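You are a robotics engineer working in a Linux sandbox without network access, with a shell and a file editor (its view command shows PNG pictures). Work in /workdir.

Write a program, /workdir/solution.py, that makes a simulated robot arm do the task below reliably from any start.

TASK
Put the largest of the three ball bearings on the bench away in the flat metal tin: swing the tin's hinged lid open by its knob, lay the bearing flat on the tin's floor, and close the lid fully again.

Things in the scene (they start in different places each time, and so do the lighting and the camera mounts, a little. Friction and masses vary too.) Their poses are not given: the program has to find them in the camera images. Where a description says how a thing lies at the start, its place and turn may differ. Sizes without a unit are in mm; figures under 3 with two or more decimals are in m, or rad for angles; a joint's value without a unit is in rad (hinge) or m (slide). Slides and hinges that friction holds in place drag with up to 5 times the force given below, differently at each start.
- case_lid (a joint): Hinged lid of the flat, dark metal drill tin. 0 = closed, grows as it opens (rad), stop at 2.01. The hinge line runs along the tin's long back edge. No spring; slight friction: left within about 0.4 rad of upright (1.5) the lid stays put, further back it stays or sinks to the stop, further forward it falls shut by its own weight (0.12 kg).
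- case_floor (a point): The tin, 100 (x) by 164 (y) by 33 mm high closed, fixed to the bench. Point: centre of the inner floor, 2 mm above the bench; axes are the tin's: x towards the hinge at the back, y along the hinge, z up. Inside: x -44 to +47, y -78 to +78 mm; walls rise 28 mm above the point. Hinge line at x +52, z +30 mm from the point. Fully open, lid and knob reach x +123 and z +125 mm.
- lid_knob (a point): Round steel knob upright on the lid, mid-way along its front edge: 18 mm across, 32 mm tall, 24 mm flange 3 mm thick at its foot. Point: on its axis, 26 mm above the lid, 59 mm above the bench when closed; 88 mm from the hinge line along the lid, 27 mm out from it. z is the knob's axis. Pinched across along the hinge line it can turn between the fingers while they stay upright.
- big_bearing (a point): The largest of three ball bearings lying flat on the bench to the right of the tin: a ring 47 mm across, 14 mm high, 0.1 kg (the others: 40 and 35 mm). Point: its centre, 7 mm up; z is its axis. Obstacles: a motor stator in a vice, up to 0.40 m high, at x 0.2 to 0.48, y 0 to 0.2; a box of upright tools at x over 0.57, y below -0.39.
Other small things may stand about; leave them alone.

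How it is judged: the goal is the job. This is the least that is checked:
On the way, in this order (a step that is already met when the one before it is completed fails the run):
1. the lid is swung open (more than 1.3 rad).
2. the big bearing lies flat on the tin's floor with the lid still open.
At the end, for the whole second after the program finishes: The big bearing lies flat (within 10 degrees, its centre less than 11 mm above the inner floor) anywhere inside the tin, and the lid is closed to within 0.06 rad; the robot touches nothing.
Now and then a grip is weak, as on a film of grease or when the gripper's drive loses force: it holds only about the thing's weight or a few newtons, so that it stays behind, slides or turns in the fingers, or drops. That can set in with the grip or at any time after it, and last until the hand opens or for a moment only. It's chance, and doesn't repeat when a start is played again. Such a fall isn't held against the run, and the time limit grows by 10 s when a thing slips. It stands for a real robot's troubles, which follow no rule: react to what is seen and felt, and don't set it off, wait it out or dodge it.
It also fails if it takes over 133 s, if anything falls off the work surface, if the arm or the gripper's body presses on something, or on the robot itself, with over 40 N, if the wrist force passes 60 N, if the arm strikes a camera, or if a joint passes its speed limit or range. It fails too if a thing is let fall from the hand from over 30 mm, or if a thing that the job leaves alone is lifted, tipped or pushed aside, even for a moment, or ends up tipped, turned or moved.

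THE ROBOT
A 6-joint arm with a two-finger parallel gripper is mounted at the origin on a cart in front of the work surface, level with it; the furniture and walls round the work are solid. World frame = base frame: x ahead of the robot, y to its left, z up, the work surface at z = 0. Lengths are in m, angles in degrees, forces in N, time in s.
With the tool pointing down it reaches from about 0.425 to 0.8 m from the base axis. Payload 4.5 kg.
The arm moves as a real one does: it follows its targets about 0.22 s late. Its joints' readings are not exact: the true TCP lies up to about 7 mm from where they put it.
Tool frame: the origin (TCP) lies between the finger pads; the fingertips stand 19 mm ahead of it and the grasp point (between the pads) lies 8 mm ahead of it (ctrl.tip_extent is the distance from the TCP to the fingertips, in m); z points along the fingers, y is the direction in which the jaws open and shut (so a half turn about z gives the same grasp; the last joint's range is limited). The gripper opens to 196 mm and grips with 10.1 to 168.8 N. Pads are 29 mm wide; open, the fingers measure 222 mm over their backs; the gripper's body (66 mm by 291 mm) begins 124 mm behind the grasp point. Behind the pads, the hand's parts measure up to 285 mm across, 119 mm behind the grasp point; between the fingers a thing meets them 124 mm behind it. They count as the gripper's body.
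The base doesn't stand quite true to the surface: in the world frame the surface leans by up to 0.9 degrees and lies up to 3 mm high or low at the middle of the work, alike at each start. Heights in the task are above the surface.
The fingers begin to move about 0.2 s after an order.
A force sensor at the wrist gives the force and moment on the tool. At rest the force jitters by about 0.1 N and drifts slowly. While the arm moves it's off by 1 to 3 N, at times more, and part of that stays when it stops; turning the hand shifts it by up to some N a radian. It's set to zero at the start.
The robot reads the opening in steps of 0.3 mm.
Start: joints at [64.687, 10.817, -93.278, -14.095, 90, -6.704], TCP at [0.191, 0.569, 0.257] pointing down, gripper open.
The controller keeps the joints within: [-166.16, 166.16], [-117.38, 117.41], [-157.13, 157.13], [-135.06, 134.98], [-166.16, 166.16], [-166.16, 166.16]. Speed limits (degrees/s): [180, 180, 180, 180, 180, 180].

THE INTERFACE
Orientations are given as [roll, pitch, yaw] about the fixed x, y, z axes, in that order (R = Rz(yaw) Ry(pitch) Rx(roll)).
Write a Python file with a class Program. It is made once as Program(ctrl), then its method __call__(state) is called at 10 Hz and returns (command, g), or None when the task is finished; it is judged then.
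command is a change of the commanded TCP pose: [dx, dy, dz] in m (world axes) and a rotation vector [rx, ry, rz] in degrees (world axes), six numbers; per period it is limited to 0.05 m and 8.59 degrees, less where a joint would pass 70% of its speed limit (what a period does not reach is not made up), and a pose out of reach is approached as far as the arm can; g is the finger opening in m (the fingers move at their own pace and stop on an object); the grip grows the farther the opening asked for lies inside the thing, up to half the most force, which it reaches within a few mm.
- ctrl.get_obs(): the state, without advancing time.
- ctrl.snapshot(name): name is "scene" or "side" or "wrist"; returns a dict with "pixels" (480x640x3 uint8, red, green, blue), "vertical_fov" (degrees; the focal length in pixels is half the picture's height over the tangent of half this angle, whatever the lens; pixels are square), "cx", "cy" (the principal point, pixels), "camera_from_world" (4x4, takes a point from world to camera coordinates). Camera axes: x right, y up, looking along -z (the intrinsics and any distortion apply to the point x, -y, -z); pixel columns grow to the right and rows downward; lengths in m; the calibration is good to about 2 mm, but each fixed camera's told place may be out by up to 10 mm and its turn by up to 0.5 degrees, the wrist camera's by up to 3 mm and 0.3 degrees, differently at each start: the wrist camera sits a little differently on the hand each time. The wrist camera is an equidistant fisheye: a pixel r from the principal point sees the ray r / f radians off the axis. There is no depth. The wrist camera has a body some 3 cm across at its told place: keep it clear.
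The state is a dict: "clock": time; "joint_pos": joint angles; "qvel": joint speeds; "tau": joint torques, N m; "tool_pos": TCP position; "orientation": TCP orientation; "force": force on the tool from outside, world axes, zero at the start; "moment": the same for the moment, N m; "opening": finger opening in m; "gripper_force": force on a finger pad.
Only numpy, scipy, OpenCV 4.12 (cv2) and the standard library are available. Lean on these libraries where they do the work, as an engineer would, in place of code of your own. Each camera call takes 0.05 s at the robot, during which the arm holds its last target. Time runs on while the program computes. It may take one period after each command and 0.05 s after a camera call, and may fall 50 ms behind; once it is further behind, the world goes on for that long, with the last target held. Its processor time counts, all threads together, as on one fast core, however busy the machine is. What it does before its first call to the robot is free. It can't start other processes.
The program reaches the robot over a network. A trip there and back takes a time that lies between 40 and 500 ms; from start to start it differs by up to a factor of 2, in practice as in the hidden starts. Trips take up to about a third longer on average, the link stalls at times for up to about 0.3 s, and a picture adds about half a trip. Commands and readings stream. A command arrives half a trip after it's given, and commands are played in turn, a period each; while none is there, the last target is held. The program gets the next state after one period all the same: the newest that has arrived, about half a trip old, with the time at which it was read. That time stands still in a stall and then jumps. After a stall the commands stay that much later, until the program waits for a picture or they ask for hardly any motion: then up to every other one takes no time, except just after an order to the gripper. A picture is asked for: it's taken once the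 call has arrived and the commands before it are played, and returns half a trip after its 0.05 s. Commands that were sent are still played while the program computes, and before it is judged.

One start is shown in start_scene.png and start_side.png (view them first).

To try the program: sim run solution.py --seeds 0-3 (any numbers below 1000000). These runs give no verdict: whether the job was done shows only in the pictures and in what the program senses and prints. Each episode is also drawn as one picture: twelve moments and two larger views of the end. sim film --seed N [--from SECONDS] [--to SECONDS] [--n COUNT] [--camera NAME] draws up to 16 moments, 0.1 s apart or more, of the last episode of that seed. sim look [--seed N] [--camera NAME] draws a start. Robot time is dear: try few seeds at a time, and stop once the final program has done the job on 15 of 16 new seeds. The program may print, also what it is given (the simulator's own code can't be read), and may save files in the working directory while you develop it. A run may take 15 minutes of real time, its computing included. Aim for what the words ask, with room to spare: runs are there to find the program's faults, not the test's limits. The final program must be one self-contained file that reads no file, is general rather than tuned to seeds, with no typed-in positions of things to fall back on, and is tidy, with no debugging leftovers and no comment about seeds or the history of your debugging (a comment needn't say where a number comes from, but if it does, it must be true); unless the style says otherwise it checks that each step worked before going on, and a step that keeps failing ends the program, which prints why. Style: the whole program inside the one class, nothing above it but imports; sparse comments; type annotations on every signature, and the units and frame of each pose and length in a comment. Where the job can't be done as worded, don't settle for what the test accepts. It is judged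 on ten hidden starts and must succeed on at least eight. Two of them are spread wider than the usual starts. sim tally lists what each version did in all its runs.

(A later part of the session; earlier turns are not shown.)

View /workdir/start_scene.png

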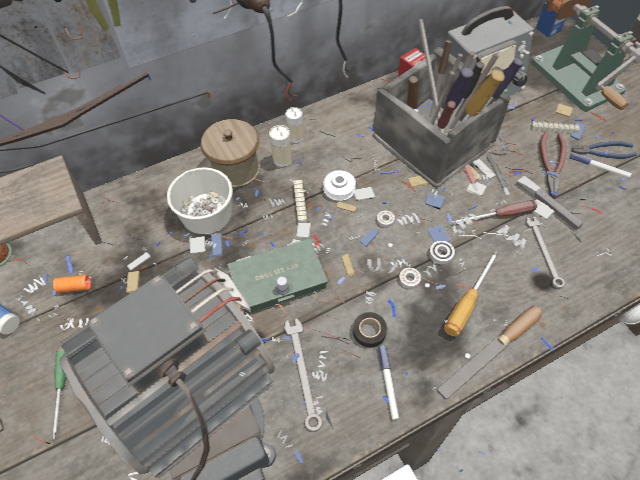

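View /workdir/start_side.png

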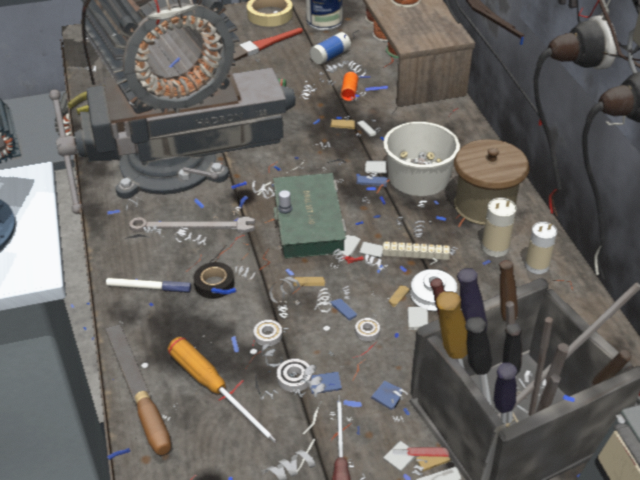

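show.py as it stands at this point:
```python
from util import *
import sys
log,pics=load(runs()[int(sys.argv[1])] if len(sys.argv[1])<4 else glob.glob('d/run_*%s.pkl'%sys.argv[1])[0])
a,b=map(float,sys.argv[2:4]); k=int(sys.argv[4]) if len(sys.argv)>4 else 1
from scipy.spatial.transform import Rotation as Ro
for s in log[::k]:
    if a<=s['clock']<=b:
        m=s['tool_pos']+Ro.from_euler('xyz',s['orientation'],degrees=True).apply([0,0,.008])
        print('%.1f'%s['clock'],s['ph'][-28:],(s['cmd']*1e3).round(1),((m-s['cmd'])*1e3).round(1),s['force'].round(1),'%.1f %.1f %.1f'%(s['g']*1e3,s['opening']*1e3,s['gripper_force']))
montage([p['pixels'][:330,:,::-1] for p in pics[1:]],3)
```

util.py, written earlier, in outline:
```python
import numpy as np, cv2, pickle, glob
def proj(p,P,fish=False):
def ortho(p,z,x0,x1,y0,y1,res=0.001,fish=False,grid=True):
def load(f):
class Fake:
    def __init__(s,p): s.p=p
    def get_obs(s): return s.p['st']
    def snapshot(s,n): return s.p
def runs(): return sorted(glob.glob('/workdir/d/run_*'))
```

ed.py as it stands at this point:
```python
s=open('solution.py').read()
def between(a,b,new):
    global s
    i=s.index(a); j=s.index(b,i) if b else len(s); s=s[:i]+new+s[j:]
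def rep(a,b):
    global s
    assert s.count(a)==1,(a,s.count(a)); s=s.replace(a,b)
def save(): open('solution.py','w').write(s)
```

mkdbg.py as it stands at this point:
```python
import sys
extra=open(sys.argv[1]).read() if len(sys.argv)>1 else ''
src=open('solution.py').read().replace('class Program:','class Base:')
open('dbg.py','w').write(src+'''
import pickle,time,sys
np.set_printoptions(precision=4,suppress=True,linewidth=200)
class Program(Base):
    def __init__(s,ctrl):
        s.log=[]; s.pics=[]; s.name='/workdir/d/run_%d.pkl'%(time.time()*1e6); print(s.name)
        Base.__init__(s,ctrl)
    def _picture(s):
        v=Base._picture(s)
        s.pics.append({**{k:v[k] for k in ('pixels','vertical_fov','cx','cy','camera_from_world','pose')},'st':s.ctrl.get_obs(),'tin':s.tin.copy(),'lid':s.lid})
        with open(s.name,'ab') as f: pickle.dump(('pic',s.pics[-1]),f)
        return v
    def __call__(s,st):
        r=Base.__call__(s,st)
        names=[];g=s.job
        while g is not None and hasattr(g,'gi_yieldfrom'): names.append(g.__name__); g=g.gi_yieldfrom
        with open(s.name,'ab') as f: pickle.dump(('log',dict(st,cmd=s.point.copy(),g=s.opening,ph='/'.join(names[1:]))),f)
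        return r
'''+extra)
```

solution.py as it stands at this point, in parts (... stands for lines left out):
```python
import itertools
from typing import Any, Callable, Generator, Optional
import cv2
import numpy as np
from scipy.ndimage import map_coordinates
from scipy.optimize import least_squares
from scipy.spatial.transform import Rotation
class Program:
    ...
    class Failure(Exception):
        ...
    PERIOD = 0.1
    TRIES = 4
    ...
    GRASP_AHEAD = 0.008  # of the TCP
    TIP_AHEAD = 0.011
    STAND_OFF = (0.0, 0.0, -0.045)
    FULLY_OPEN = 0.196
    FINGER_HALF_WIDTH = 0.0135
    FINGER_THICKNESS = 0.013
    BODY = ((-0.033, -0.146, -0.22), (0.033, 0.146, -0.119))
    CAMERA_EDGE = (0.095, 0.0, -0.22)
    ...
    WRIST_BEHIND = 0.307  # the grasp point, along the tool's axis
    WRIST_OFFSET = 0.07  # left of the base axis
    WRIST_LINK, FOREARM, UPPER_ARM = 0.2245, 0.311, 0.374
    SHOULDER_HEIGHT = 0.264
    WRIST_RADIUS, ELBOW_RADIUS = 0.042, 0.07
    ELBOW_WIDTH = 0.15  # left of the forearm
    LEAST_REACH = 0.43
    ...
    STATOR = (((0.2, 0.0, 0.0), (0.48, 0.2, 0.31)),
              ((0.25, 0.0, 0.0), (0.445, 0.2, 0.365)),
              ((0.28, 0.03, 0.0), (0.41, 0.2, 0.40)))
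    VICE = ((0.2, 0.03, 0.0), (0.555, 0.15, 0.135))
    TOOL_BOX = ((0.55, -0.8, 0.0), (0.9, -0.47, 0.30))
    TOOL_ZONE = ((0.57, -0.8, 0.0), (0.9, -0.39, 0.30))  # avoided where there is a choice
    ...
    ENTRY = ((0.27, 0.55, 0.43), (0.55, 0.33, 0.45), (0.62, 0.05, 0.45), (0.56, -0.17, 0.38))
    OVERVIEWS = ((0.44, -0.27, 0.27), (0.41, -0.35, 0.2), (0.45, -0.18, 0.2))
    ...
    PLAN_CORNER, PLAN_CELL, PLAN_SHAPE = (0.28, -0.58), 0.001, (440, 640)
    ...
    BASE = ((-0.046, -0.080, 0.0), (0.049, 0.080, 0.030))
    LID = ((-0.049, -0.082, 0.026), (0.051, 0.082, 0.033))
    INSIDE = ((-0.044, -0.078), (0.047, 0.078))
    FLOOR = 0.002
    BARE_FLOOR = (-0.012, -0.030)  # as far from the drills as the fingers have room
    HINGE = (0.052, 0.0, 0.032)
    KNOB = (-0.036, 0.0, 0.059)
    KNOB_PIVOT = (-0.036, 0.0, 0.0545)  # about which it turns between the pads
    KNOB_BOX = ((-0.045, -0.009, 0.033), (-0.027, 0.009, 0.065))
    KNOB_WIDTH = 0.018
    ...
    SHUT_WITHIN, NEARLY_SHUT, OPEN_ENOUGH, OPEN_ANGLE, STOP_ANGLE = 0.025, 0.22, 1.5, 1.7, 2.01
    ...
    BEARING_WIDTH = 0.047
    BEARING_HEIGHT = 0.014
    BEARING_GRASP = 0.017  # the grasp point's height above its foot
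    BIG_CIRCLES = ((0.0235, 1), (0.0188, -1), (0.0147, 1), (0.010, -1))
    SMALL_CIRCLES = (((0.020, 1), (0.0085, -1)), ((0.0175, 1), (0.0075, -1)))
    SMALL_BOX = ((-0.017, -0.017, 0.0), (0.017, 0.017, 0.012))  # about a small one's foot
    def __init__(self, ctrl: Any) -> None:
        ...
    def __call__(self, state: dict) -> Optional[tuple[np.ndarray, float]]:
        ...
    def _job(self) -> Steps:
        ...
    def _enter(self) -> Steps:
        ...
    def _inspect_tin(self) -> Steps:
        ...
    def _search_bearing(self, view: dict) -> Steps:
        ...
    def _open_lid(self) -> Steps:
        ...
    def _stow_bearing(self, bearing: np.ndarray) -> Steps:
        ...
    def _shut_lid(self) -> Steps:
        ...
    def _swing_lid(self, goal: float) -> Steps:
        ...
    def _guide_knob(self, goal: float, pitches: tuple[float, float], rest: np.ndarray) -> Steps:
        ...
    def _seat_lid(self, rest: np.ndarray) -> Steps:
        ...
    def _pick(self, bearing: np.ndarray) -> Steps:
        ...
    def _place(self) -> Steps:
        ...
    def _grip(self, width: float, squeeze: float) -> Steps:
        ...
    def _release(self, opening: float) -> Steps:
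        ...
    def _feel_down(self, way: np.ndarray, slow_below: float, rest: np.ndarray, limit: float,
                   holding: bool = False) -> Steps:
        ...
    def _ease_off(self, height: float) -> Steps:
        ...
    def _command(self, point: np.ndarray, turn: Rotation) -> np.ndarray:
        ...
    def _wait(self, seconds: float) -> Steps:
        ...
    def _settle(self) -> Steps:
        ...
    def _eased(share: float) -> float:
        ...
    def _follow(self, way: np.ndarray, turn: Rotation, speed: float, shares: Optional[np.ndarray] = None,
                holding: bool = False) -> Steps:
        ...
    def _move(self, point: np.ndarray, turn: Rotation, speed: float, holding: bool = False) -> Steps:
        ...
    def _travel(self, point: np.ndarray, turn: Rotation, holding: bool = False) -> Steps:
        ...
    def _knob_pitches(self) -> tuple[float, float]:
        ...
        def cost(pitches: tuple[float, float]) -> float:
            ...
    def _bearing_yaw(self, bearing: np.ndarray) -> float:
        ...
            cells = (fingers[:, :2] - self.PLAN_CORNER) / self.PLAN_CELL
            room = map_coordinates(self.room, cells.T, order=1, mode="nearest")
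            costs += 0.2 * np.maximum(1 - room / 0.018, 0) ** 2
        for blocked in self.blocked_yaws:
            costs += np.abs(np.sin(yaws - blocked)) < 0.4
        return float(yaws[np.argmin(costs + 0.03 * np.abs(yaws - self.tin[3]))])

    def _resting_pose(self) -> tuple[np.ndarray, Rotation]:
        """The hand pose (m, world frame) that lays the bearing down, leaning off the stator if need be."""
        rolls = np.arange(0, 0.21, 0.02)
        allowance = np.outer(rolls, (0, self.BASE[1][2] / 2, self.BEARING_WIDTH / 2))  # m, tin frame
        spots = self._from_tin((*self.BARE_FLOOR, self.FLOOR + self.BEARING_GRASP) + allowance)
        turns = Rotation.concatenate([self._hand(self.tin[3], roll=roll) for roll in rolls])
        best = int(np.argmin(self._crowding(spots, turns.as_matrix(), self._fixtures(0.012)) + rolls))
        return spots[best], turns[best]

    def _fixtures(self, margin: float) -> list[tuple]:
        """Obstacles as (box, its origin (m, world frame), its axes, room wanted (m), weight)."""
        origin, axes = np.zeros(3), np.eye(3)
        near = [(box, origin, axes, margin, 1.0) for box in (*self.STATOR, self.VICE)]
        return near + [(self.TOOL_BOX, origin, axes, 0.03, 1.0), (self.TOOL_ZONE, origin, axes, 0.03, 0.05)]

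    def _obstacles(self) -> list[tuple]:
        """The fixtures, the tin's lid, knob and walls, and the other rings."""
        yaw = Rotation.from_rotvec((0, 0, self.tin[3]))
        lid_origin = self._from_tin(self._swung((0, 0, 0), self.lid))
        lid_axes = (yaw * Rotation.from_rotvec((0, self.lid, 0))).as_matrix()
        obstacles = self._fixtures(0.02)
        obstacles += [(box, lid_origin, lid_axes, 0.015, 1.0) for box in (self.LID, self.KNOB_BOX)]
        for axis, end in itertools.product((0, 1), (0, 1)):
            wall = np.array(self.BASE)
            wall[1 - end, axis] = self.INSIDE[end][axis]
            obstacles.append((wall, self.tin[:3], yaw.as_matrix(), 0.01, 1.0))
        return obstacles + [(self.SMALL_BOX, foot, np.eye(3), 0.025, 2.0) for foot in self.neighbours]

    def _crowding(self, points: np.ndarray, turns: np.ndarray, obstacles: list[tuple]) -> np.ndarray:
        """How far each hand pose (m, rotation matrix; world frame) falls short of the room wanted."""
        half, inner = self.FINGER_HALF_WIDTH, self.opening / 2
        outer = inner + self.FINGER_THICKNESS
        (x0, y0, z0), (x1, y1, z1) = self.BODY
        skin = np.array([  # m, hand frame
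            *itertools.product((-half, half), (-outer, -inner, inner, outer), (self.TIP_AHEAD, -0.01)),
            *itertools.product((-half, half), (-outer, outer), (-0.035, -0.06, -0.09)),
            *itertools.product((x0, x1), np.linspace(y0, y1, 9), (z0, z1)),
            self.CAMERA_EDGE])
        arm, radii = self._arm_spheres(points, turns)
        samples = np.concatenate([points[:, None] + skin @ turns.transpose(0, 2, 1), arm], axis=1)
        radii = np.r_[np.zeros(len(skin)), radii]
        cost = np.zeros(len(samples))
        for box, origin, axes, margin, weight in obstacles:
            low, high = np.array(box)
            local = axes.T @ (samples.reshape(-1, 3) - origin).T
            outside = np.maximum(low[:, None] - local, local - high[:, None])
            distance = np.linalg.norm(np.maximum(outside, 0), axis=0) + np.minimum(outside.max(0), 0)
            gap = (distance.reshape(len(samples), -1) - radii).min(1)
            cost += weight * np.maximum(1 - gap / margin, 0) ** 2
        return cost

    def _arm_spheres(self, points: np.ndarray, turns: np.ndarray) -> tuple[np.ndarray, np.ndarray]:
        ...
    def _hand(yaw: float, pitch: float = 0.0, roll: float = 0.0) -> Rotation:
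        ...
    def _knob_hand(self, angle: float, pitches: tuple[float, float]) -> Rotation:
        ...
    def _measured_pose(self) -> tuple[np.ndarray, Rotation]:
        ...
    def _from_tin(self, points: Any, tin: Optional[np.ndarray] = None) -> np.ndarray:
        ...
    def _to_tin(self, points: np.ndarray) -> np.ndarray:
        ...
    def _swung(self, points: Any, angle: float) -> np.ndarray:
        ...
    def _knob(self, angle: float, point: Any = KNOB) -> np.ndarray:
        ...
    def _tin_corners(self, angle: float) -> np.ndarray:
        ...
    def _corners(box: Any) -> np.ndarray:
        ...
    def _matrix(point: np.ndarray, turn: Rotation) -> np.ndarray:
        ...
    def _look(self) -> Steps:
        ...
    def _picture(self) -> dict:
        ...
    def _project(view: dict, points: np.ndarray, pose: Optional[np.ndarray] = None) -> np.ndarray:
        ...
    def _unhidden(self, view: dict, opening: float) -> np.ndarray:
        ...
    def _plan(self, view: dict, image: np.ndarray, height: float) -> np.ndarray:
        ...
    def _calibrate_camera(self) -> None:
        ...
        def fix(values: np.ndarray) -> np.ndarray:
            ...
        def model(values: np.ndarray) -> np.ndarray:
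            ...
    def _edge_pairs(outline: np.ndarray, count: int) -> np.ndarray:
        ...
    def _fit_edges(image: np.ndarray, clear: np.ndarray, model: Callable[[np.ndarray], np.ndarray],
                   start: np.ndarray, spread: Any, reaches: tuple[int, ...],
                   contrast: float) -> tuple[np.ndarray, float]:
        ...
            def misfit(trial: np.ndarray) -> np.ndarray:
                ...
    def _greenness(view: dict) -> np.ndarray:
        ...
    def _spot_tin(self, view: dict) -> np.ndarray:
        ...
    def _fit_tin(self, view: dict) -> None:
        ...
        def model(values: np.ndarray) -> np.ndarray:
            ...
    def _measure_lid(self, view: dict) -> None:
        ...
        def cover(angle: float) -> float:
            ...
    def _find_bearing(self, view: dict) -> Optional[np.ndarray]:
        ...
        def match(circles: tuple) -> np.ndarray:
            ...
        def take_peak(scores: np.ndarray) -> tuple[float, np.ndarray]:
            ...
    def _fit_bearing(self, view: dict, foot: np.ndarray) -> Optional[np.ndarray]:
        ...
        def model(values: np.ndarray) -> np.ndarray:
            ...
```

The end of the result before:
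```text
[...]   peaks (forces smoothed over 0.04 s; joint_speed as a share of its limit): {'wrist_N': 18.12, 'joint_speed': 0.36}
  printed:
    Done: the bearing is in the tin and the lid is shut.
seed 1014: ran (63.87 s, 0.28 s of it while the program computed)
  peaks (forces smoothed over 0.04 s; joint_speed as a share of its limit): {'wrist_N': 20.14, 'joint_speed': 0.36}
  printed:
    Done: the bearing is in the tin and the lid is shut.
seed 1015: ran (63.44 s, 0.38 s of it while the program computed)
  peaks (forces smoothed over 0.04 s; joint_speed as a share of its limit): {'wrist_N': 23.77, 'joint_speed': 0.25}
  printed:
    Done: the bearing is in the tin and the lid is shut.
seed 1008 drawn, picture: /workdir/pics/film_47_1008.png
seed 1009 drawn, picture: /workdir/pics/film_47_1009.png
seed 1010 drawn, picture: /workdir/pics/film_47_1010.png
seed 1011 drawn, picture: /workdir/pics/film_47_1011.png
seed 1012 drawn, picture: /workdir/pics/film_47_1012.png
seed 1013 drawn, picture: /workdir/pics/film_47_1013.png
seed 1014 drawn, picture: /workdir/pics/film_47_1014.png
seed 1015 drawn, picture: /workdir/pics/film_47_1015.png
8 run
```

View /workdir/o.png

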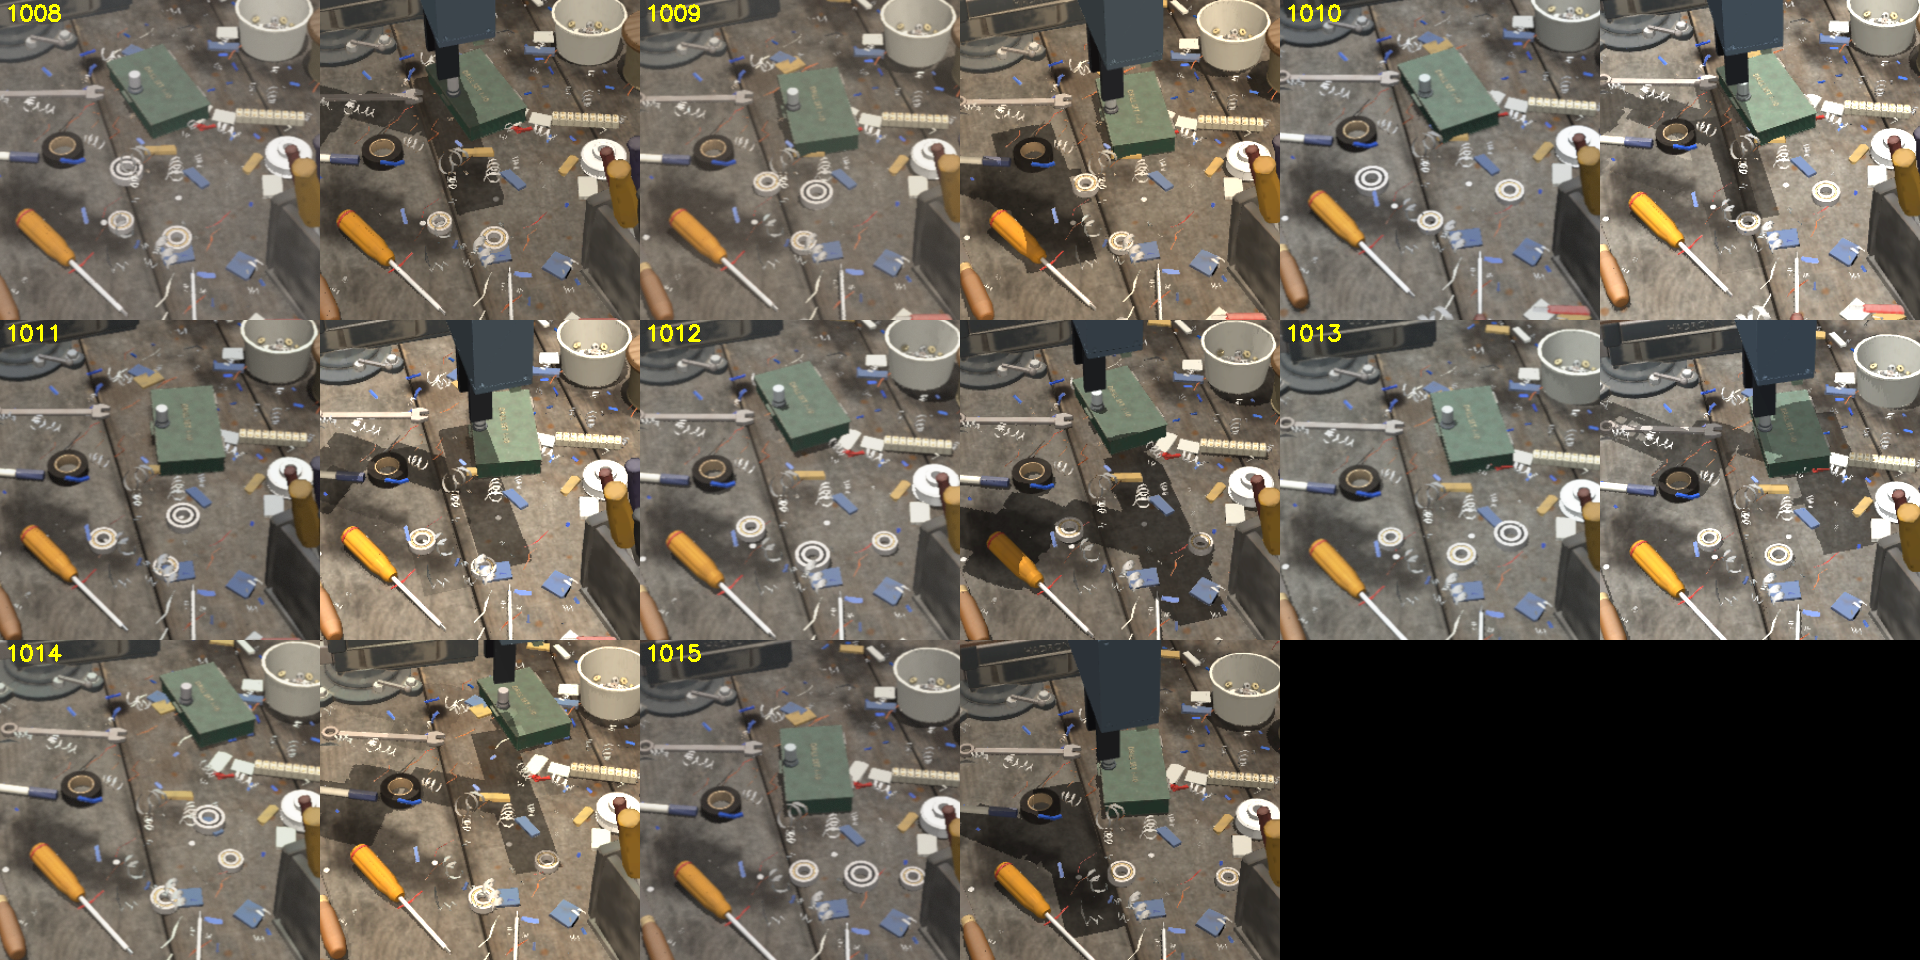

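```bash
cd /workdir; python3 show.py 978528 21 27 3 | cut -c1-130; python3 show.py 978528 35 39 3 | cut -c1-130; cat > t3.py <<'E'
from util import *
from solution import Program
log,pics=load(glob.glob('d/run_*978528.pkl')[0]); c=Fake(pics[0]); P=Program(c); P._calibrate_camera(); P.tin=pics[-1]['tin']; ims=[]
for k,b in ((4,[0.4792,-0.355,-0.0061]),(6,[0.4796,-0.3541,-0.0073])):
    c.p=pics[k]; v=P._picture(); print(P._fit_bearing(v,np.array(b))); ims.append(cv2.resize(v['pixels'][200:320,250:390,::-1],None,fx=5,fy=5))
montage(ims,2)
E
python3 t3.py
```

View /workdir/o.png

```text
21.7 _bearing/_pick/_move/_follow [ 479.3 -354.8   46.5] [-0.1 -0.1  2.8] [0.5 0.5 0.2] 63.0 63.0 0.0
22.0 _bearing/_pick/_move/_follow [ 480.3 -353.1   26.8] [-1.  -1.8 22.5] [0.5 0.7 0.2] 63.0 63.0 0.0
22.3 _stow_bearing/_pick/_settle [ 480.4 -352.9   24.5] [-0.3 -1.9 18.2] [0.8 0.2 0.8] 63.0 63.0 0.0
22.6 _stow_bearing/_pick/_settle [ 480.4 -352.9   24.5] [-0.2 -0.   2.8] [ 0.8  0.6 -0.3] 63.0 63.0 0.0
22.9 tow_bearing/_pick/_feel_down [ 480.4 -352.9   24. ] [0.1 0.  1.1] [0.9 0.7 0.1] 63.0 63.0 0.0
23.2 tow_bearing/_pick/_feel_down [ 480.4 -352.9   22.7] [0.1 0.1 2.2] [0.6 0.6 0.1] 63.0 63.0 0.0
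23.5 tow_bearing/_pick/_feel_down [ 480.4 -352.9   21.3] [0.1 0.1 2.9] [0.7 0.5 0.5] 63.0 63.0 0.0
23.8 tow_bearing/_pick/_feel_down [ 480.4 -352.9   20. ] [0.1 0.1 2.9] [0.6 0.5 0.3] 63.0 63.0 0.0
24.1 tow_bearing/_pick/_feel_down [ 480.4 -352.9   18.6] [0.1 0.1 3.1] [0.7 0.7 0.5] 63.0 63.0 0.0
24.4 tow_bearing/_pick/_feel_down [ 480.4 -352.9   17.7] [0.  0.1 2.5] [0.4 0.7 0.4] 63.0 63.0 0.0
24.7 tow_bearing/_pick/_feel_down [ 480.4 -352.9   16.4] [0.1 0.1 3.2] [0.7 0.7 0.7] 63.0 63.0 0.0
25.0 tow_bearing/_pick/_feel_down [ 480.4 -352.9   18.3] [ 0.5 -0.2  0.5] [0.3 1.8 5.9] 63.0 63.0 2.6
25.3 earing/_pick/_ease_off/_wait [ 480.4 -352.9   21.3] [ 1.1 -0.5 -3.1] [ 0.6  2.4 10.2] 63.0 63.0 4.6
25.6 earing/_pick/_ease_off/_wait [ 480.4 -352.9   21.3] [ 0.9 -0.1 -3. ] [2.2 1.  7.5] 63.0 63.0 3.4
25.9 earing/_pick/_ease_off/_wait [ 480.4 -352.9   21.3] [-0.6  0.9 -1.4] [0.3 1.1 0.5] 63.0 63.0 0.0
26.2 _stow_bearing/_move/_follow [ 480.4 -352.9   31.8] [ -0.    0.3 -10.5] [0.1 1.1 0.3] 54.0 63.0 0.0
26.5 _stow_bearing/_move/_follow [ 480.4 -352.9   60.8] [  0.1   0.2 -39.2] [0.2 0.9 0.1] 54.0 63.0 0.0
26.8 _inspect_tin/_travel/_follow [ 478.9 -352.6   67.4] [  1.5  -0.  -35.5] [ 0.9  0.9 -0.9] 54.0 53.9 0.0
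35.0 tow_bearing/_pick/_feel_down [ 480.8 -353.    20.2] [0.  0.1 2.9] [0.5 0.8 0.6] 63.0 63.0 0.0
35.3 tow_bearing/_pick/_feel_down [ 480.8 -353.    18.9] [0.  0.1 2.9] [0.6 0.9 0.7] 63.0 63.0 0.0
35.6 tow_bearing/_pick/_feel_down [ 480.8 -353.    17.5] [0.  0.1 2.9] [0.6 0.8 0.7] 63.0 63.0 0.0
35.9 tow_bearing/_pick/_feel_down [ 480.8 -353.    16.2] [0.  0.1 2.9] [0.8 0.8 0.4] 63.0 63.0 0.0
36.2 tow_bearing/_pick/_feel_down [ 480.8 -353.    14.8] [0.  0.1 2.9] [0.8 0.7 0. ] 63.0 63.0 0.0
36.5 tow_bearing/_pick/_feel_down [ 480.8 -353.    13.5] [0.  0.1 2.9] [0.4 0.7 0.2] 63.0 63.0 0.0
36.8 tow_bearing/_pick/_feel_down [ 480.8 -353.    12.4] [0.1 0.1 2.6] [0.7 0.7 0.6] 63.0 63.0 0.0
37.1 tow_bearing/_pick/_feel_down [ 480.8 -353.    12.1] [0.  0.1 1.6] [0.8 0.7 0.4] 63.0 63.0 0.0
37.4 tow_bearing/_pick/_feel_down [ 480.8 -353.    11.7] [0.  0.1 1.1] [0.6 0.5 0.4] 63.0 63.0 0.0
37.7 tow_bearing/_pick/_feel_down [ 480.8 -353.    11.7] [0.  0.1 0.7] [0.5 0.7 0.4] 63.0 63.0 0.0
38.0 tow_bearing/_pick/_feel_down [ 480.8 -353.    11.7] [0.  0.1 0.4] [0.6 0.6 0.3] 63.0 63.0 0.0
38.3 _stow_bearing/_pick/_grip [ 480.8 -353.    11.7] [0.  0.1 0.4] [0.5 0.6 0.3] 46.1 63.0 0.0
38.6 _stow_bearing/_pick/_grip [ 480.8 -353.    11.7] [0.1 0.1 0.4] [0.5 0.6 0.3] 46.1 63.0 0.0
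38.9 ow_bearing/_pick/_grip/_wait [ 480.8 -353.    11.7] [0.  0.1 0.4] [0.2 0.7 0.5] 46.1 46.6 14.5
[ 0.4804 -0.3529 -0.0055]
[ 0.4808 -0.353  -0.0053]
```

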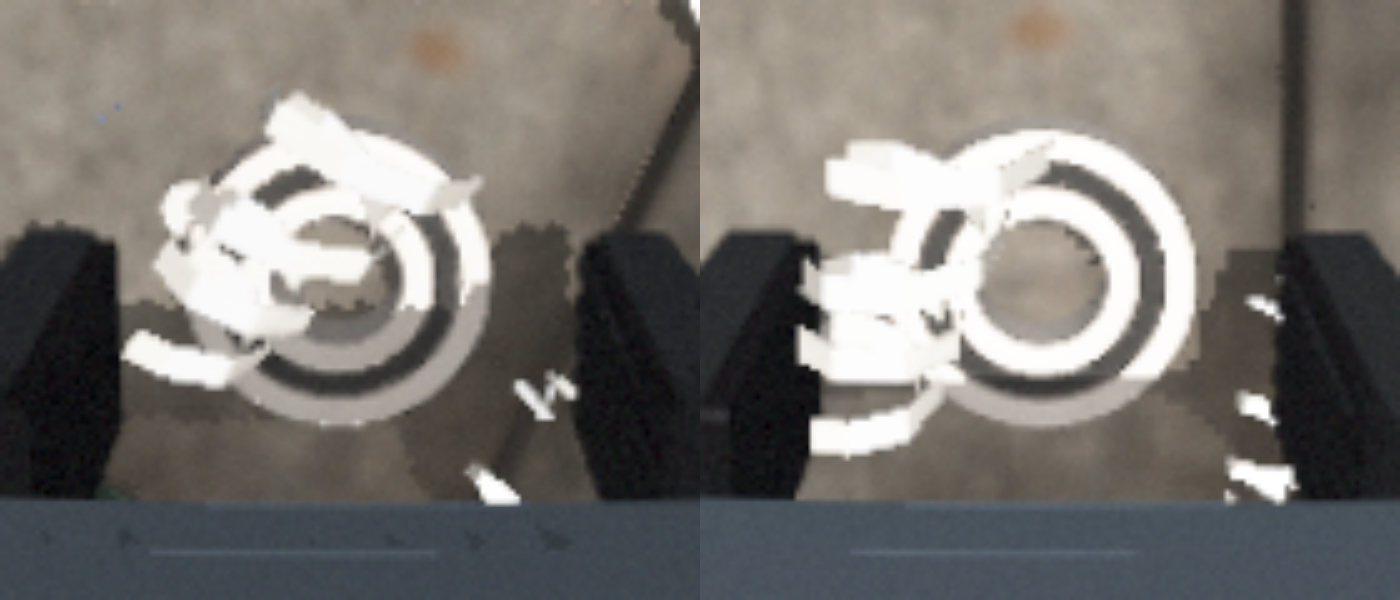

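```bash
cd /workdir; cat > e9.py <<'E'
from ed import *
import ed
rep('''            *itertools.product((x0, x1), np.linspace(y0, y1, 9), (z0, z1)),
''','''            *itertools.product((x0, 0.0, x1), np.linspace(y0, y1, 21), (z1,)),
            *itertools.product((x0, x1), np.linspace(y0, y1, 9), (z0,)),
''')
rep("for box in (self.LID, self.KNOB_BOX)]","for box in (self.LID_BOX, self.KNOB_BOX)]")
rep('''    INSIDE =''','''    LID_BOX = ((-0.055, -0.085, 0.022), (0.051, 0.085, 0.037))  # thick enough not to be missed
    INSIDE =''')
save()
E
python3 e9.py; cat > mc.py <<'E'
from util import *
from solution import Program
from scipy.spatial.transform import Rotation as Ro
import itertools,time
log,pics=load(glob.glob('d/run_*978528.pkl')[0]); c=Fake(pics[0]); P=Program(c); P._calibrate_camera(); P.tin=pics[-1]['tin']
fe=Program._fit_edges
def spy(*a): r=fe(*a); print('matched %.2f'%r[1]); return r
P._fit_edges=spy
for k in (1,4,5,6): c.p=pics[k]; P._find_bearing(P._picture())
P.room[:]=1
rng=np.random.default_rng(1)
def dense(o):
    body=[(x,y,z) for x in np.linspace(-.033,.033,7) for y in np.linspace(-.146,.146,49) for z in (-.114,-.17,-.22)]
    fin=[(x,s*y,z) for x in (-.0145,0,.0145) for s in (1,-1) for y in (o/2,o/2+.013) for z in np.linspace(.011,-.11,13)]
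    return np.array(body+fin+[(.091,0,-.234)])
def dist(pts,box,org=np.zeros(3),ax=np.eye(3)):
    l=(pts-org)@ax; o=np.maximum(np.array(box[0])-l,l-np.array(box[1])); return (np.linalg.norm(np.maximum(o,0),axis=-1)+np.minimum(o.max(-1),0)).min()
def gaps(poses,o):
    pts=np.vstack([p+R.apply(dense(o)) for p,R in poses]); yaw=Ro.from_rotvec((0,0,P.tin[3]))
    lo=P._from_tin(P._swung((0,0,0),P.lid)); la=(yaw*Ro.from_rotvec((0,P.lid,0))).as_matrix()
    return [min(dist(pts,((-.052,-.082,.026),(.051,.082,.033)),lo,la),dist(pts,P.KNOB_BOX,lo,la)),
      min(dist(pts,((.565,-.8,0),(.9,-.505,.28))),dist(pts,((.68,-.8,0),(.9,-.47,.15)))),
      min(dist(pts,b) for b in P.STATOR), min(np.hypot(*(pts[pts[:,2]<.012,:2]-n[:2]).T).min(initial=1)-.02 for n in P.neighbours)]
def run(g):
    out=[]
    for _ in g: out.append((P.point.copy(),P.turn))
    return out
res=[];t=0
while len(res)<150:
    r=rng.uniform(.52,.62); a=rng.uniform(-.52,-.09); P.tin=np.array([r*np.cos(a),r*np.sin(a),-.006,rng.uniform(-.3,.3)]); P.lid=1.7
    B=np.c_[rng.uniform(.38,.62,3),rng.uniform(-.45,-.22,3),np.full(3,-.005)]
    l=P._to_tin(B)
    if (l[:,1]>-.125).any() or min(np.linalg.norm(B[i]-B[j]) for i,j in ((0,1),(0,2),(1,2)))<.07: continue
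    P.neighbours=list(B[1:]); P.opening=.063; P.point=P.tin[:3]+(-.07,-.12,.21); P.turn=P._hand(0); b=B[0]
    t0=time.time(); y=P._bearing_yaw(b); po=run(P._travel(b+(0,0,.055),P._hand(y))); t=max(t,time.time()-t0)
    po+=run(P._move(b+(0,0,.017),P.turn,.05)); g1=gaps(po,.063)
    P.opening=.047; s,R=P._resting_pose(); P.point=np.r_[b[:2],s[2]+.042]; t0=time.time(); po=run(P._travel(s+(0,0,.042),R)); t=max(t,time.time()-t0); po+=run(P._move(s,R,.05)); g2=gaps(po,.047)
    res.append(np.r_[g1,g2])
    if res[-1].min()<.005: print(P.tin,b[:2],round(y,2),(res[-1]*1e3).round().clip(max=99))
print(np.percentile(res,[0,5],axis=0)*1e3,t)
E
python3 mc.py
```

```text
matched 0.98
matched 0.77
matched 0.94
matched 0.90
[ 0.525  -0.0683 -0.006   0.1529] [ 0.4225 -0.3038] 0.15 [ 99.  99.  44.  36.  37.  82. -14.  99.]
[ 0.535  -0.0684 -0.006   0.2831] [ 0.5508 -0.2971] 1.35 [99. 99. 43. 33. 37. 99. -9. 94.]
[ 0.5329 -0.0544 -0.006   0.248 ] [ 0.4152 -0.2448] 0.25 [ 99.  99.  30.  99.  37.  99. -14.  99.]
[ 0.5188 -0.0583 -0.006   0.0845] [ 0.4964 -0.4348] -0.1 [ 99.  42.  35.  76.  37.  44. -17.  99.]
[ 0.5306 -0.0709 -0.006   0.2432] [ 0.5565 -0.4228] 1.95 [99. 47. 43. 45. 37. 48. -9. 99.]
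[ 0.5149 -0.092  -0.006   0.1481] [ 0.5488 -0.4027] 1.85 [99. 68. 66. 26. 33. 71.  3. 99.]
[ 0.5315 -0.0875 -0.006   0.0164] [ 0.5336 -0.4223] 1.9 [96. 55. 59. 76. 32. 57. -5. 99.]
[ 0.5146 -0.0982 -0.006  -0.0882] [ 0.4452 -0.2242] -0.25 [60. 99. 72. 90. 37. 99.  1. 75.]
[ 0.5138 -0.0989 -0.006  -0.0246] [ 0.5678 -0.3584] 1.55 [99. 76. 73. 47. 19. 81.  4. 99.]
[ 0.5215 -0.0944 -0.006  -0.0294] [ 0.5263 -0.2224] 0.9 [34. 99. 67. 31. 36. 99. -0. 99.]
[ 0.517  -0.0576 -0.006   0.2485] [ 0.5331 -0.3927] 1.9 [ 99.  84.  32.  28.  37.  85. -22.  99.]
[ 0.5328 -0.0803 -0.006   0.0825] [ 0.5168 -0.2353] -0.05 [35. 99. 55. 52. 18. 99.  0. 92.]
[ 0.5236 -0.0538 -0.006   0.2752] [ 0.5915 -0.2396] 0.8 [ 63.  99.  29.  76.  29.  99. -24.  99.]
[ 0.5237 -0.0523 -0.006   0.2422] [ 0.4396 -0.3077] 0.25 [ 99.  86.  28.  48.  37.  73. -23.  99.]
[[ 14.8446   5.6887  26.6922   9.6616  16.7365  20.3257 -23.8586  41.2244]
 [ 22.8353  28.6229  32.5055  21.5913  19.0847  35.0843  -7.1228  64.3999]] 0.1548624038696289
```

```bash
cd /workdir; cat > e10.py <<'E'
from ed import *
import ed
between("    def _resting_pose(","    def _fixtures(",'''    def _resting_pose(self) -> tuple[np.ndarray, Rotation]:
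        """The hand pose (m, world frame) that lays the bearing down, edging off the stator if need be."""
        rolls, skews = np.array(list(itertools.product(np.arange(0, 0.21, 0.02), (0.0, 0.07, 0.14, 0.21)))).T
        allowance = np.outer(rolls, (0, self.BASE[1][2] / 2, self.BEARING_WIDTH / 2))  # m, tin frame
        allowance[:, 1] += skews * self.FINGER_HALF_WIDTH
        spots = self._from_tin((*self.BARE_FLOOR, self.FLOOR + self.BEARING_GRASP) + allowance)
        turns = Rotation.concatenate([self._hand(self.tin[3] - skew, roll=roll) for roll, skew in zip(rolls, skews)])
        costs = self._crowding(spots, turns.as_matrix(), self._fixtures(0.012) + self._lid_parts())
        best = int(np.argmin(costs + rolls + skews))
        return spots[best], turns[best]

''')
between("    def _obstacles(","        for axis, end in",'''    def _lid_parts(self) -> list[tuple]:
        """The lid and its knob as obstacles."""
        origin = self._from_tin(self._swung((0, 0, 0), self.lid))  # m, world frame
        axes = Rotation.from_euler("ZY", (self.tin[3], self.lid)).as_matrix()
        return [(box, origin, axes, 0.015, 1.0) for box in (self.LID_BOX, self.KNOB_BOX)]

    def _obstacles(self) -> list[tuple]:
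        """The fixtures, the tin's lid, knob and walls, and the other rings."""
        obstacles = self._fixtures(0.02) + self._lid_parts()
        axes = Rotation.from_rotvec((0, 0, self.tin[3])).as_matrix()
''') if False else None
between("    def _obstacles(","        return obstacles + [(self.SMALL_BOX",'''    def _lid_parts(self) -> list[tuple]:
        """The lid and its knob as obstacles."""
        origin = self._from_tin(self._swung((0, 0, 0), self.lid))  # m, world frame
        axes = Rotation.from_euler("ZY", (self.tin[3], self.lid)).as_matrix()
        return [(box, origin, axes, 0.015, 1.0) for box in (self.LID_BOX, self.KNOB_BOX)]

    def _obstacles(self) -> list[tuple]:
        """The fixtures, the tin's lid, knob and walls, and the other rings."""
        obstacles = self._fixtures(0.02) + self._lid_parts()
        axes = Rotation.from_rotvec((0, 0, self.tin[3])).as_matrix()
        for axis, end in itertools.product((0, 1), (0, 1)):
            wall = np.array(self.BASE)
            wall[1 - end, axis] = self.INSIDE[end][axis]
            obstacles.append((wall, self.tin[:3], axes, 0.01, 1.0))
''')
save()
E
python3 e10.py; python3 mc.py; sim run solution.py --seeds 1007,2000-2006 2>&1 | grep -v drawn
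```

```text
matched 0.98
matched 0.77
matched 0.94
matched 0.90
[ 0.5306 -0.0709 -0.006   0.2432] [ 0.5565 -0.4228] 1.95 [99. 47. 43. 45. 28. 48. -7. 99.]
[ 0.5149 -0.092  -0.006   0.1481] [ 0.5488 -0.4027] 1.85 [99. 68. 66. 26. 33. 71.  3. 99.]
[ 0.5315 -0.0875 -0.006   0.0164] [ 0.5336 -0.4223] 1.9 [96. 55. 59. 76. 33. 57. -2. 99.]
[ 0.5138 -0.0989 -0.006  -0.0246] [ 0.5678 -0.3584] 1.55 [99. 76. 73. 47. 21. 80. -1. 99.]
[ 0.517  -0.0576 -0.006   0.2485] [ 0.5331 -0.3927] 1.9 [ 99.  84.  32.  28.  30.  84. -15.  99.]
[ 0.5236 -0.0538 -0.006   0.2752] [ 0.5915 -0.2396] 0.8 [63. 99. 29. 76. 19. 94. -2. 99.]
[ 0.5237 -0.0523 -0.006   0.2422] [ 0.4396 -0.3077] 0.25 [99. 86. 28. 48. 30. 63.  1. 99.]
[[ 14.8446   5.6887  26.6922   9.6616  16.7365  20.3257 -15.2218  41.2244]
 [ 22.8353  28.6229  32.5055  21.5913  19.1804  35.0843   5.5702  64.3999]] 0.14359235763549805
seed 1007: ran (62.2 s, 0.36 s of it while the program computed)
  peaks (forces smoothed over 0.04 s; joint_speed as a share of its limit): {'wrist_N': 20.43, 'joint_speed': 0.35}
  printed:
    Done: the bearing is in the tin and the lid is shut.
seed 2000: stopped at 25.94 s: the force at the wrist passed 60 N (25.94 s, 0.2 s of it while the program computed)
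  peaks (forces smoothed over 0.04 s; joint_speed as a share of its limit): {'wrist_N': 61.76, 'joint_speed': 0.23}
  printed:
    The lid is at 0.00 rad, not open.
    No firm grip on the knob.
seed 2001: ran (61.16 s, 0.27 s of it while the program computed)
  peaks (forces smoothed over 0.04 s; joint_speed as a share of its limit): {'wrist_N': 17.97, 'joint_speed': 0.23}
  printed:
    Done: the bearing is in the tin and the lid is shut.
seed 2002: ran (63.23 s, 0.26 s of it while the program computed)
  peaks (forces smoothed over 0.04 s; joint_speed as a share of its limit): {'wrist_N': 22.55, 'joint_speed': 0.38}
  printed:
    Done: the bearing is in the tin and the lid is shut.
seed 2003: ran (65.46 s, 0.35 s of it while the program computed)
  peaks (forces smoothed over 0.04 s; joint_speed as a share of its limit): {'wrist_N': 22.52, 'joint_speed': 0.35}
  printed:
    Done: the bearing is in the tin and the lid is shut.
seed 2004: ran (64.38 s, 0.28 s of it while the program computed)
  peaks (forces smoothed over 0.04 s; joint_speed as a share of its limit): {'wrist_N': 22.74, 'joint_speed': 0.23}
  printed:
    Done: the bearing is in the tin and the lid is shut.
seed 2005: ran (63.76 s, 0.46 s of it while the program computed)
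  peaks (forces smoothed over 0.04 s; joint_speed as a share of its limit): {'wrist_N': 18.64, 'joint_speed': 0.35}
  printed:
    Done: the bearing is in the tin and the lid is shut.
seed 2006: ran (65.73 s, 0.28 s of it while the program computed)
  peaks (forces smoothed over 0.04 s; joint_speed as a share of its limit): {'wrist_N': 21.75, 'joint_speed': 0.37}
  printed:
    Done: the bearing is in the tin and the lid is shut.
8 run
```

```bash
cd /workdir; a=$(sim film --seed 2000 --from 9 --to 17 --n 12 --camera side | awk '{print $NF}'); b=$(sim film --seed 2000 --from 20 --to 25.9 --n 12 --camera side| awk '{print $NF}'); python3 -c "
import cv2,numpy as np
cv2.imwrite('o.png',cv2.convertScaleAbs(np.hstack([cv2.imread('$a'),cv2.imread('$b')]),alpha=1.6))"; ls pics/film_*_2000.png
```

View /workdir/o.png

```text
pics/film_55_2000.png
```

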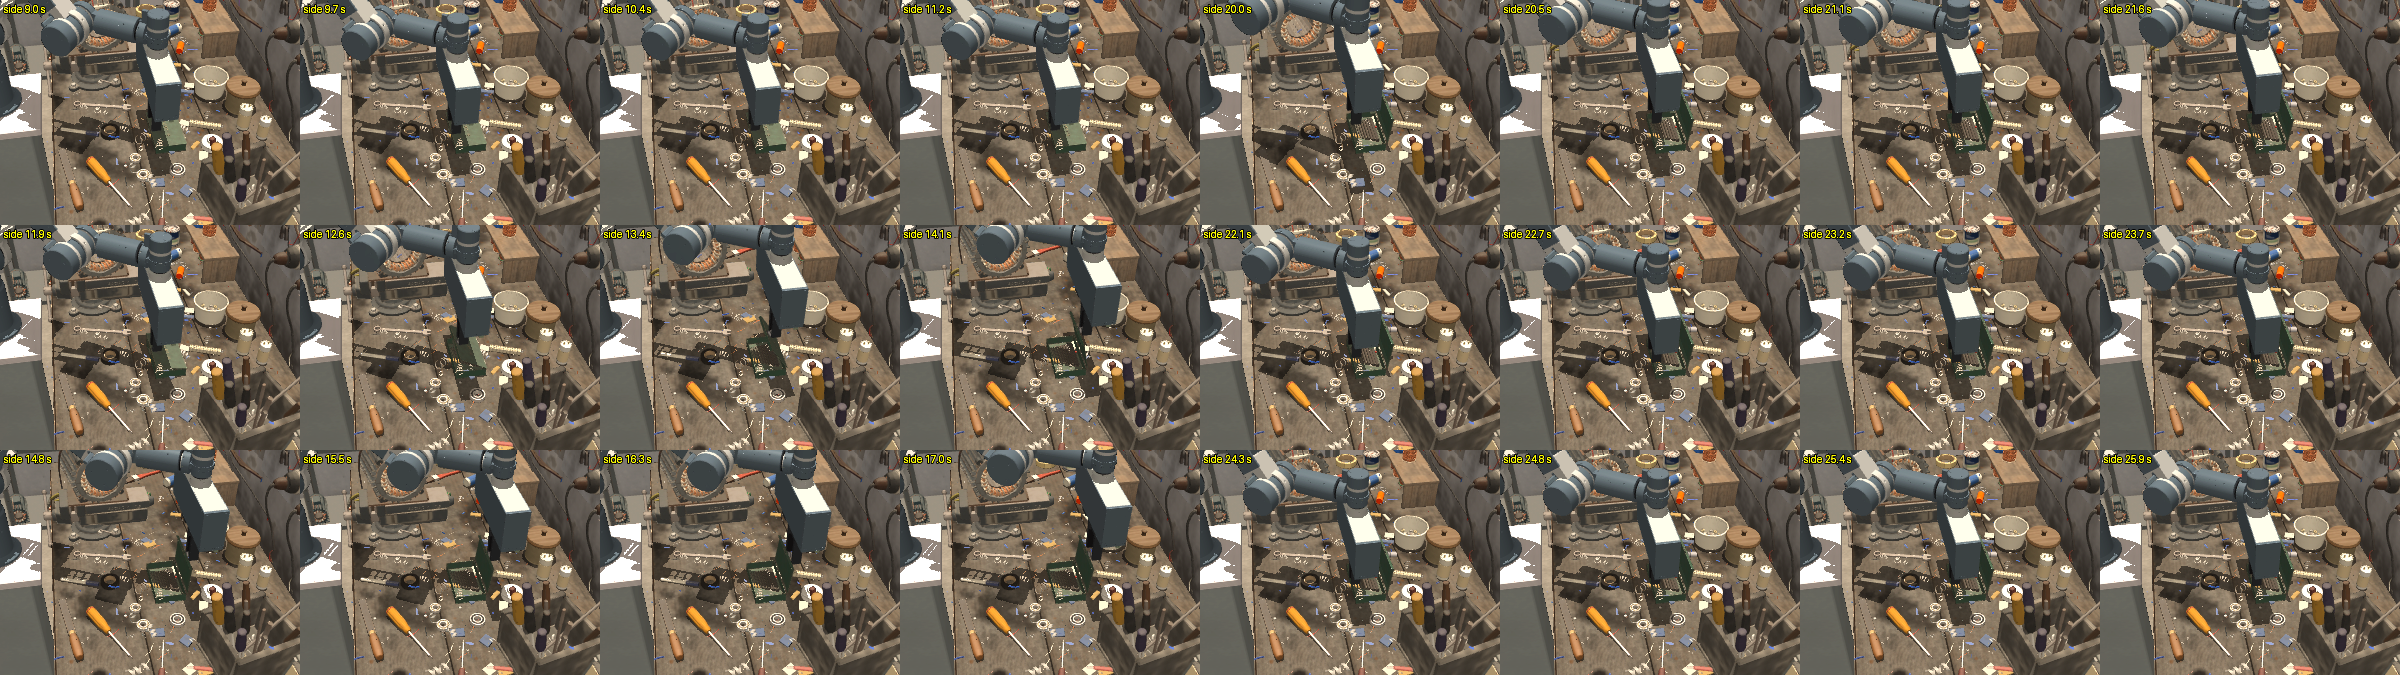

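```bash
cd /workdir; cat x_log.py - > x_stop.py <<'E'
    def _measure_lid(s,v):
        Base._measure_lid(s,v); print(s.lid,s.paint); raise s.Failure('stop')
E
python3 mkdbg.py x_stop.py; sim run dbg.py --seeds 2000; cat > t4.py <<'E'
from util import *
from solution import Program
ims=[]
for f,k in ((runs()[-1],3),(glob.glob('d/run_*978528.pkl')[0],3),(glob.glob('d/run_*904090.pkl')[0],3)):
    log,pics=load(f); c=Fake(pics[0]); P=Program(c); P._calibrate_camera(); P.tin=pics[k]['tin']; c.p=pics[k]; v=P._picture()
    im=v['pixels'][...,::-1].copy(); g=cv2.cvtColor(np.uint8(np.clip(P._greenness(v)*1250,0,255)),cv2.COLOR_GRAY2BGR)
    for u in P._project(v,P._from_tin(P._tin_corners(1.7))): cv2.circle(g,tuple(u.round().astype(int)),1,(0,0,255),-1)
    ims.append(np.vstack([cv2.resize(a[60:240,90:350],None,fx=2.5,fy=2.5) for a in (im,g)]))
montage(ims,3)
E
python3 t4.py
```

View /workdir/o.png

```text
seed 2000: ran (20.24 s, 0.17 s of it while the program computed)
  peaks (forces smoothed over 0.04 s; joint_speed as a share of its limit): {'wrist_N': 10.6, 'joint_speed': 0.23}
  printed:
    /workdir/d/run_1799221210022136.pkl
    tin [ 0.5407 -0.2569 -0.0073 -0.0051]
    bearing [ 0.5418 -0.4175 -0.0031] [ 0.0019 -0.1606  0.0042]
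    tin [ 0.5401 -0.256  -0.0053 -0.0029]
    0.0 0.09010776
    Giving up: stop.
seed 2000 drawn, picture: /workdir/pics/film_56_2000.png
1 run
```

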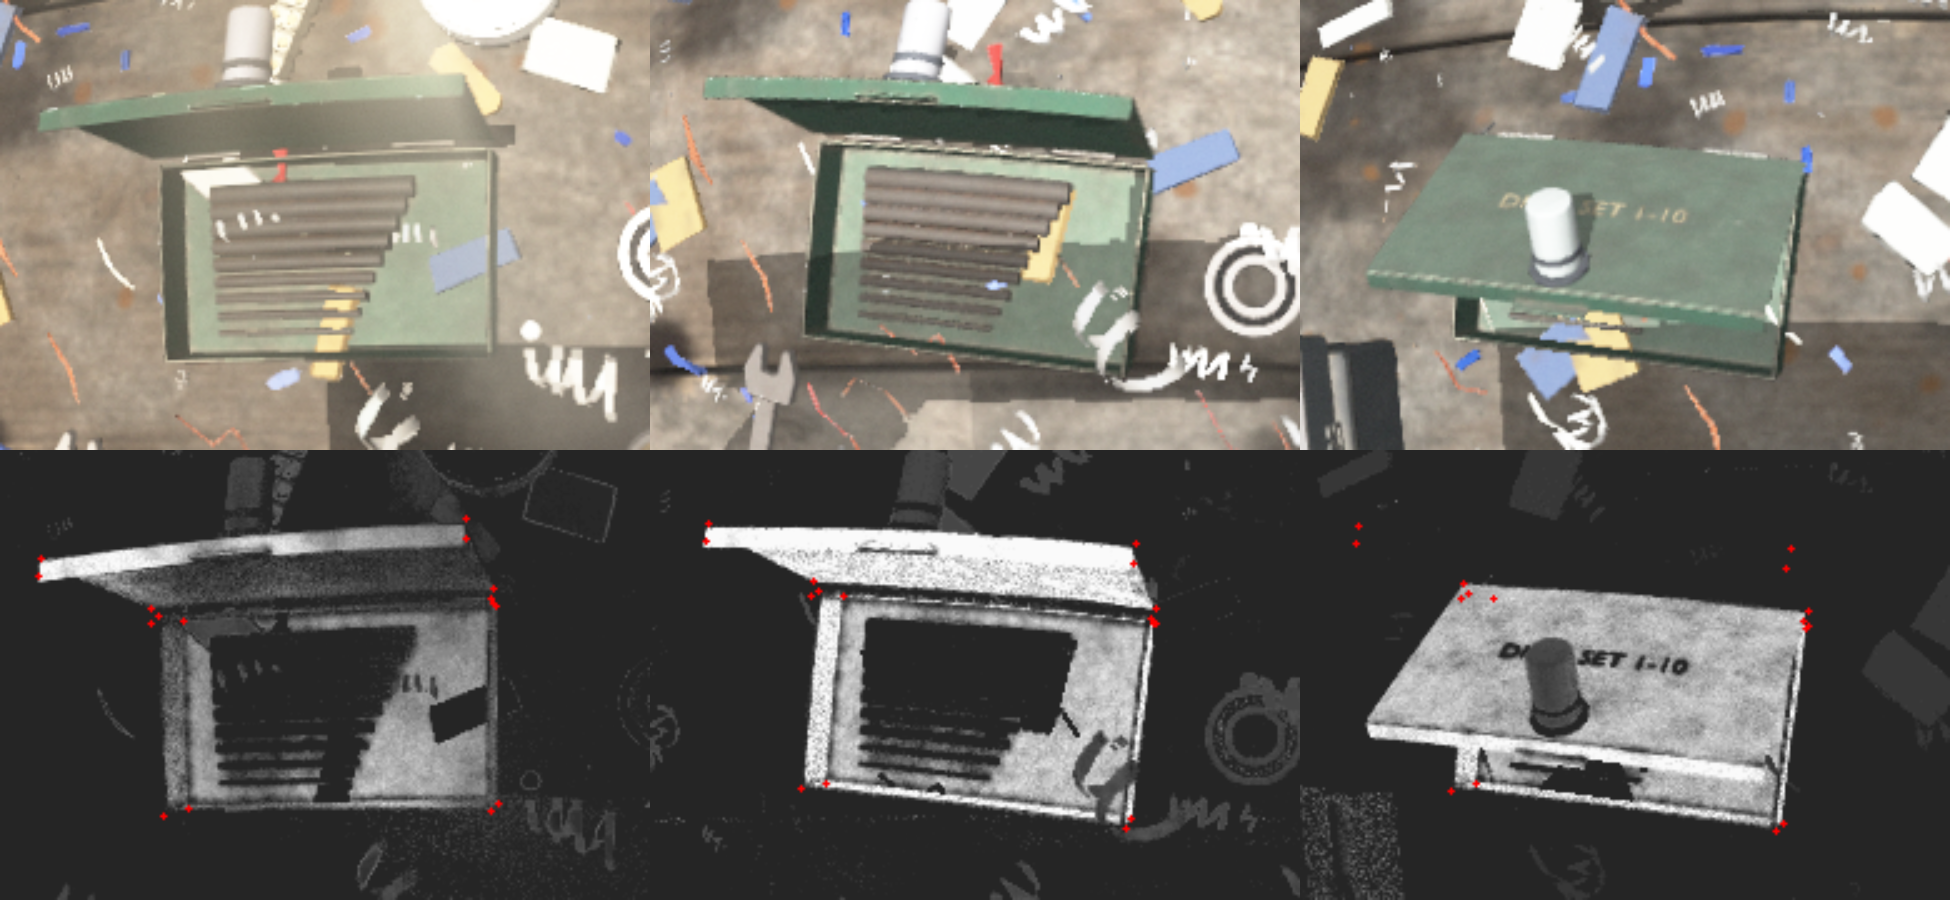

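```bash
cd /workdir; python3 -c "
from util import *
log,pics=load(runs()[-1]); montage([p['pixels'][...,::-1] for p in pics],2)"
```

View /workdir/o.png

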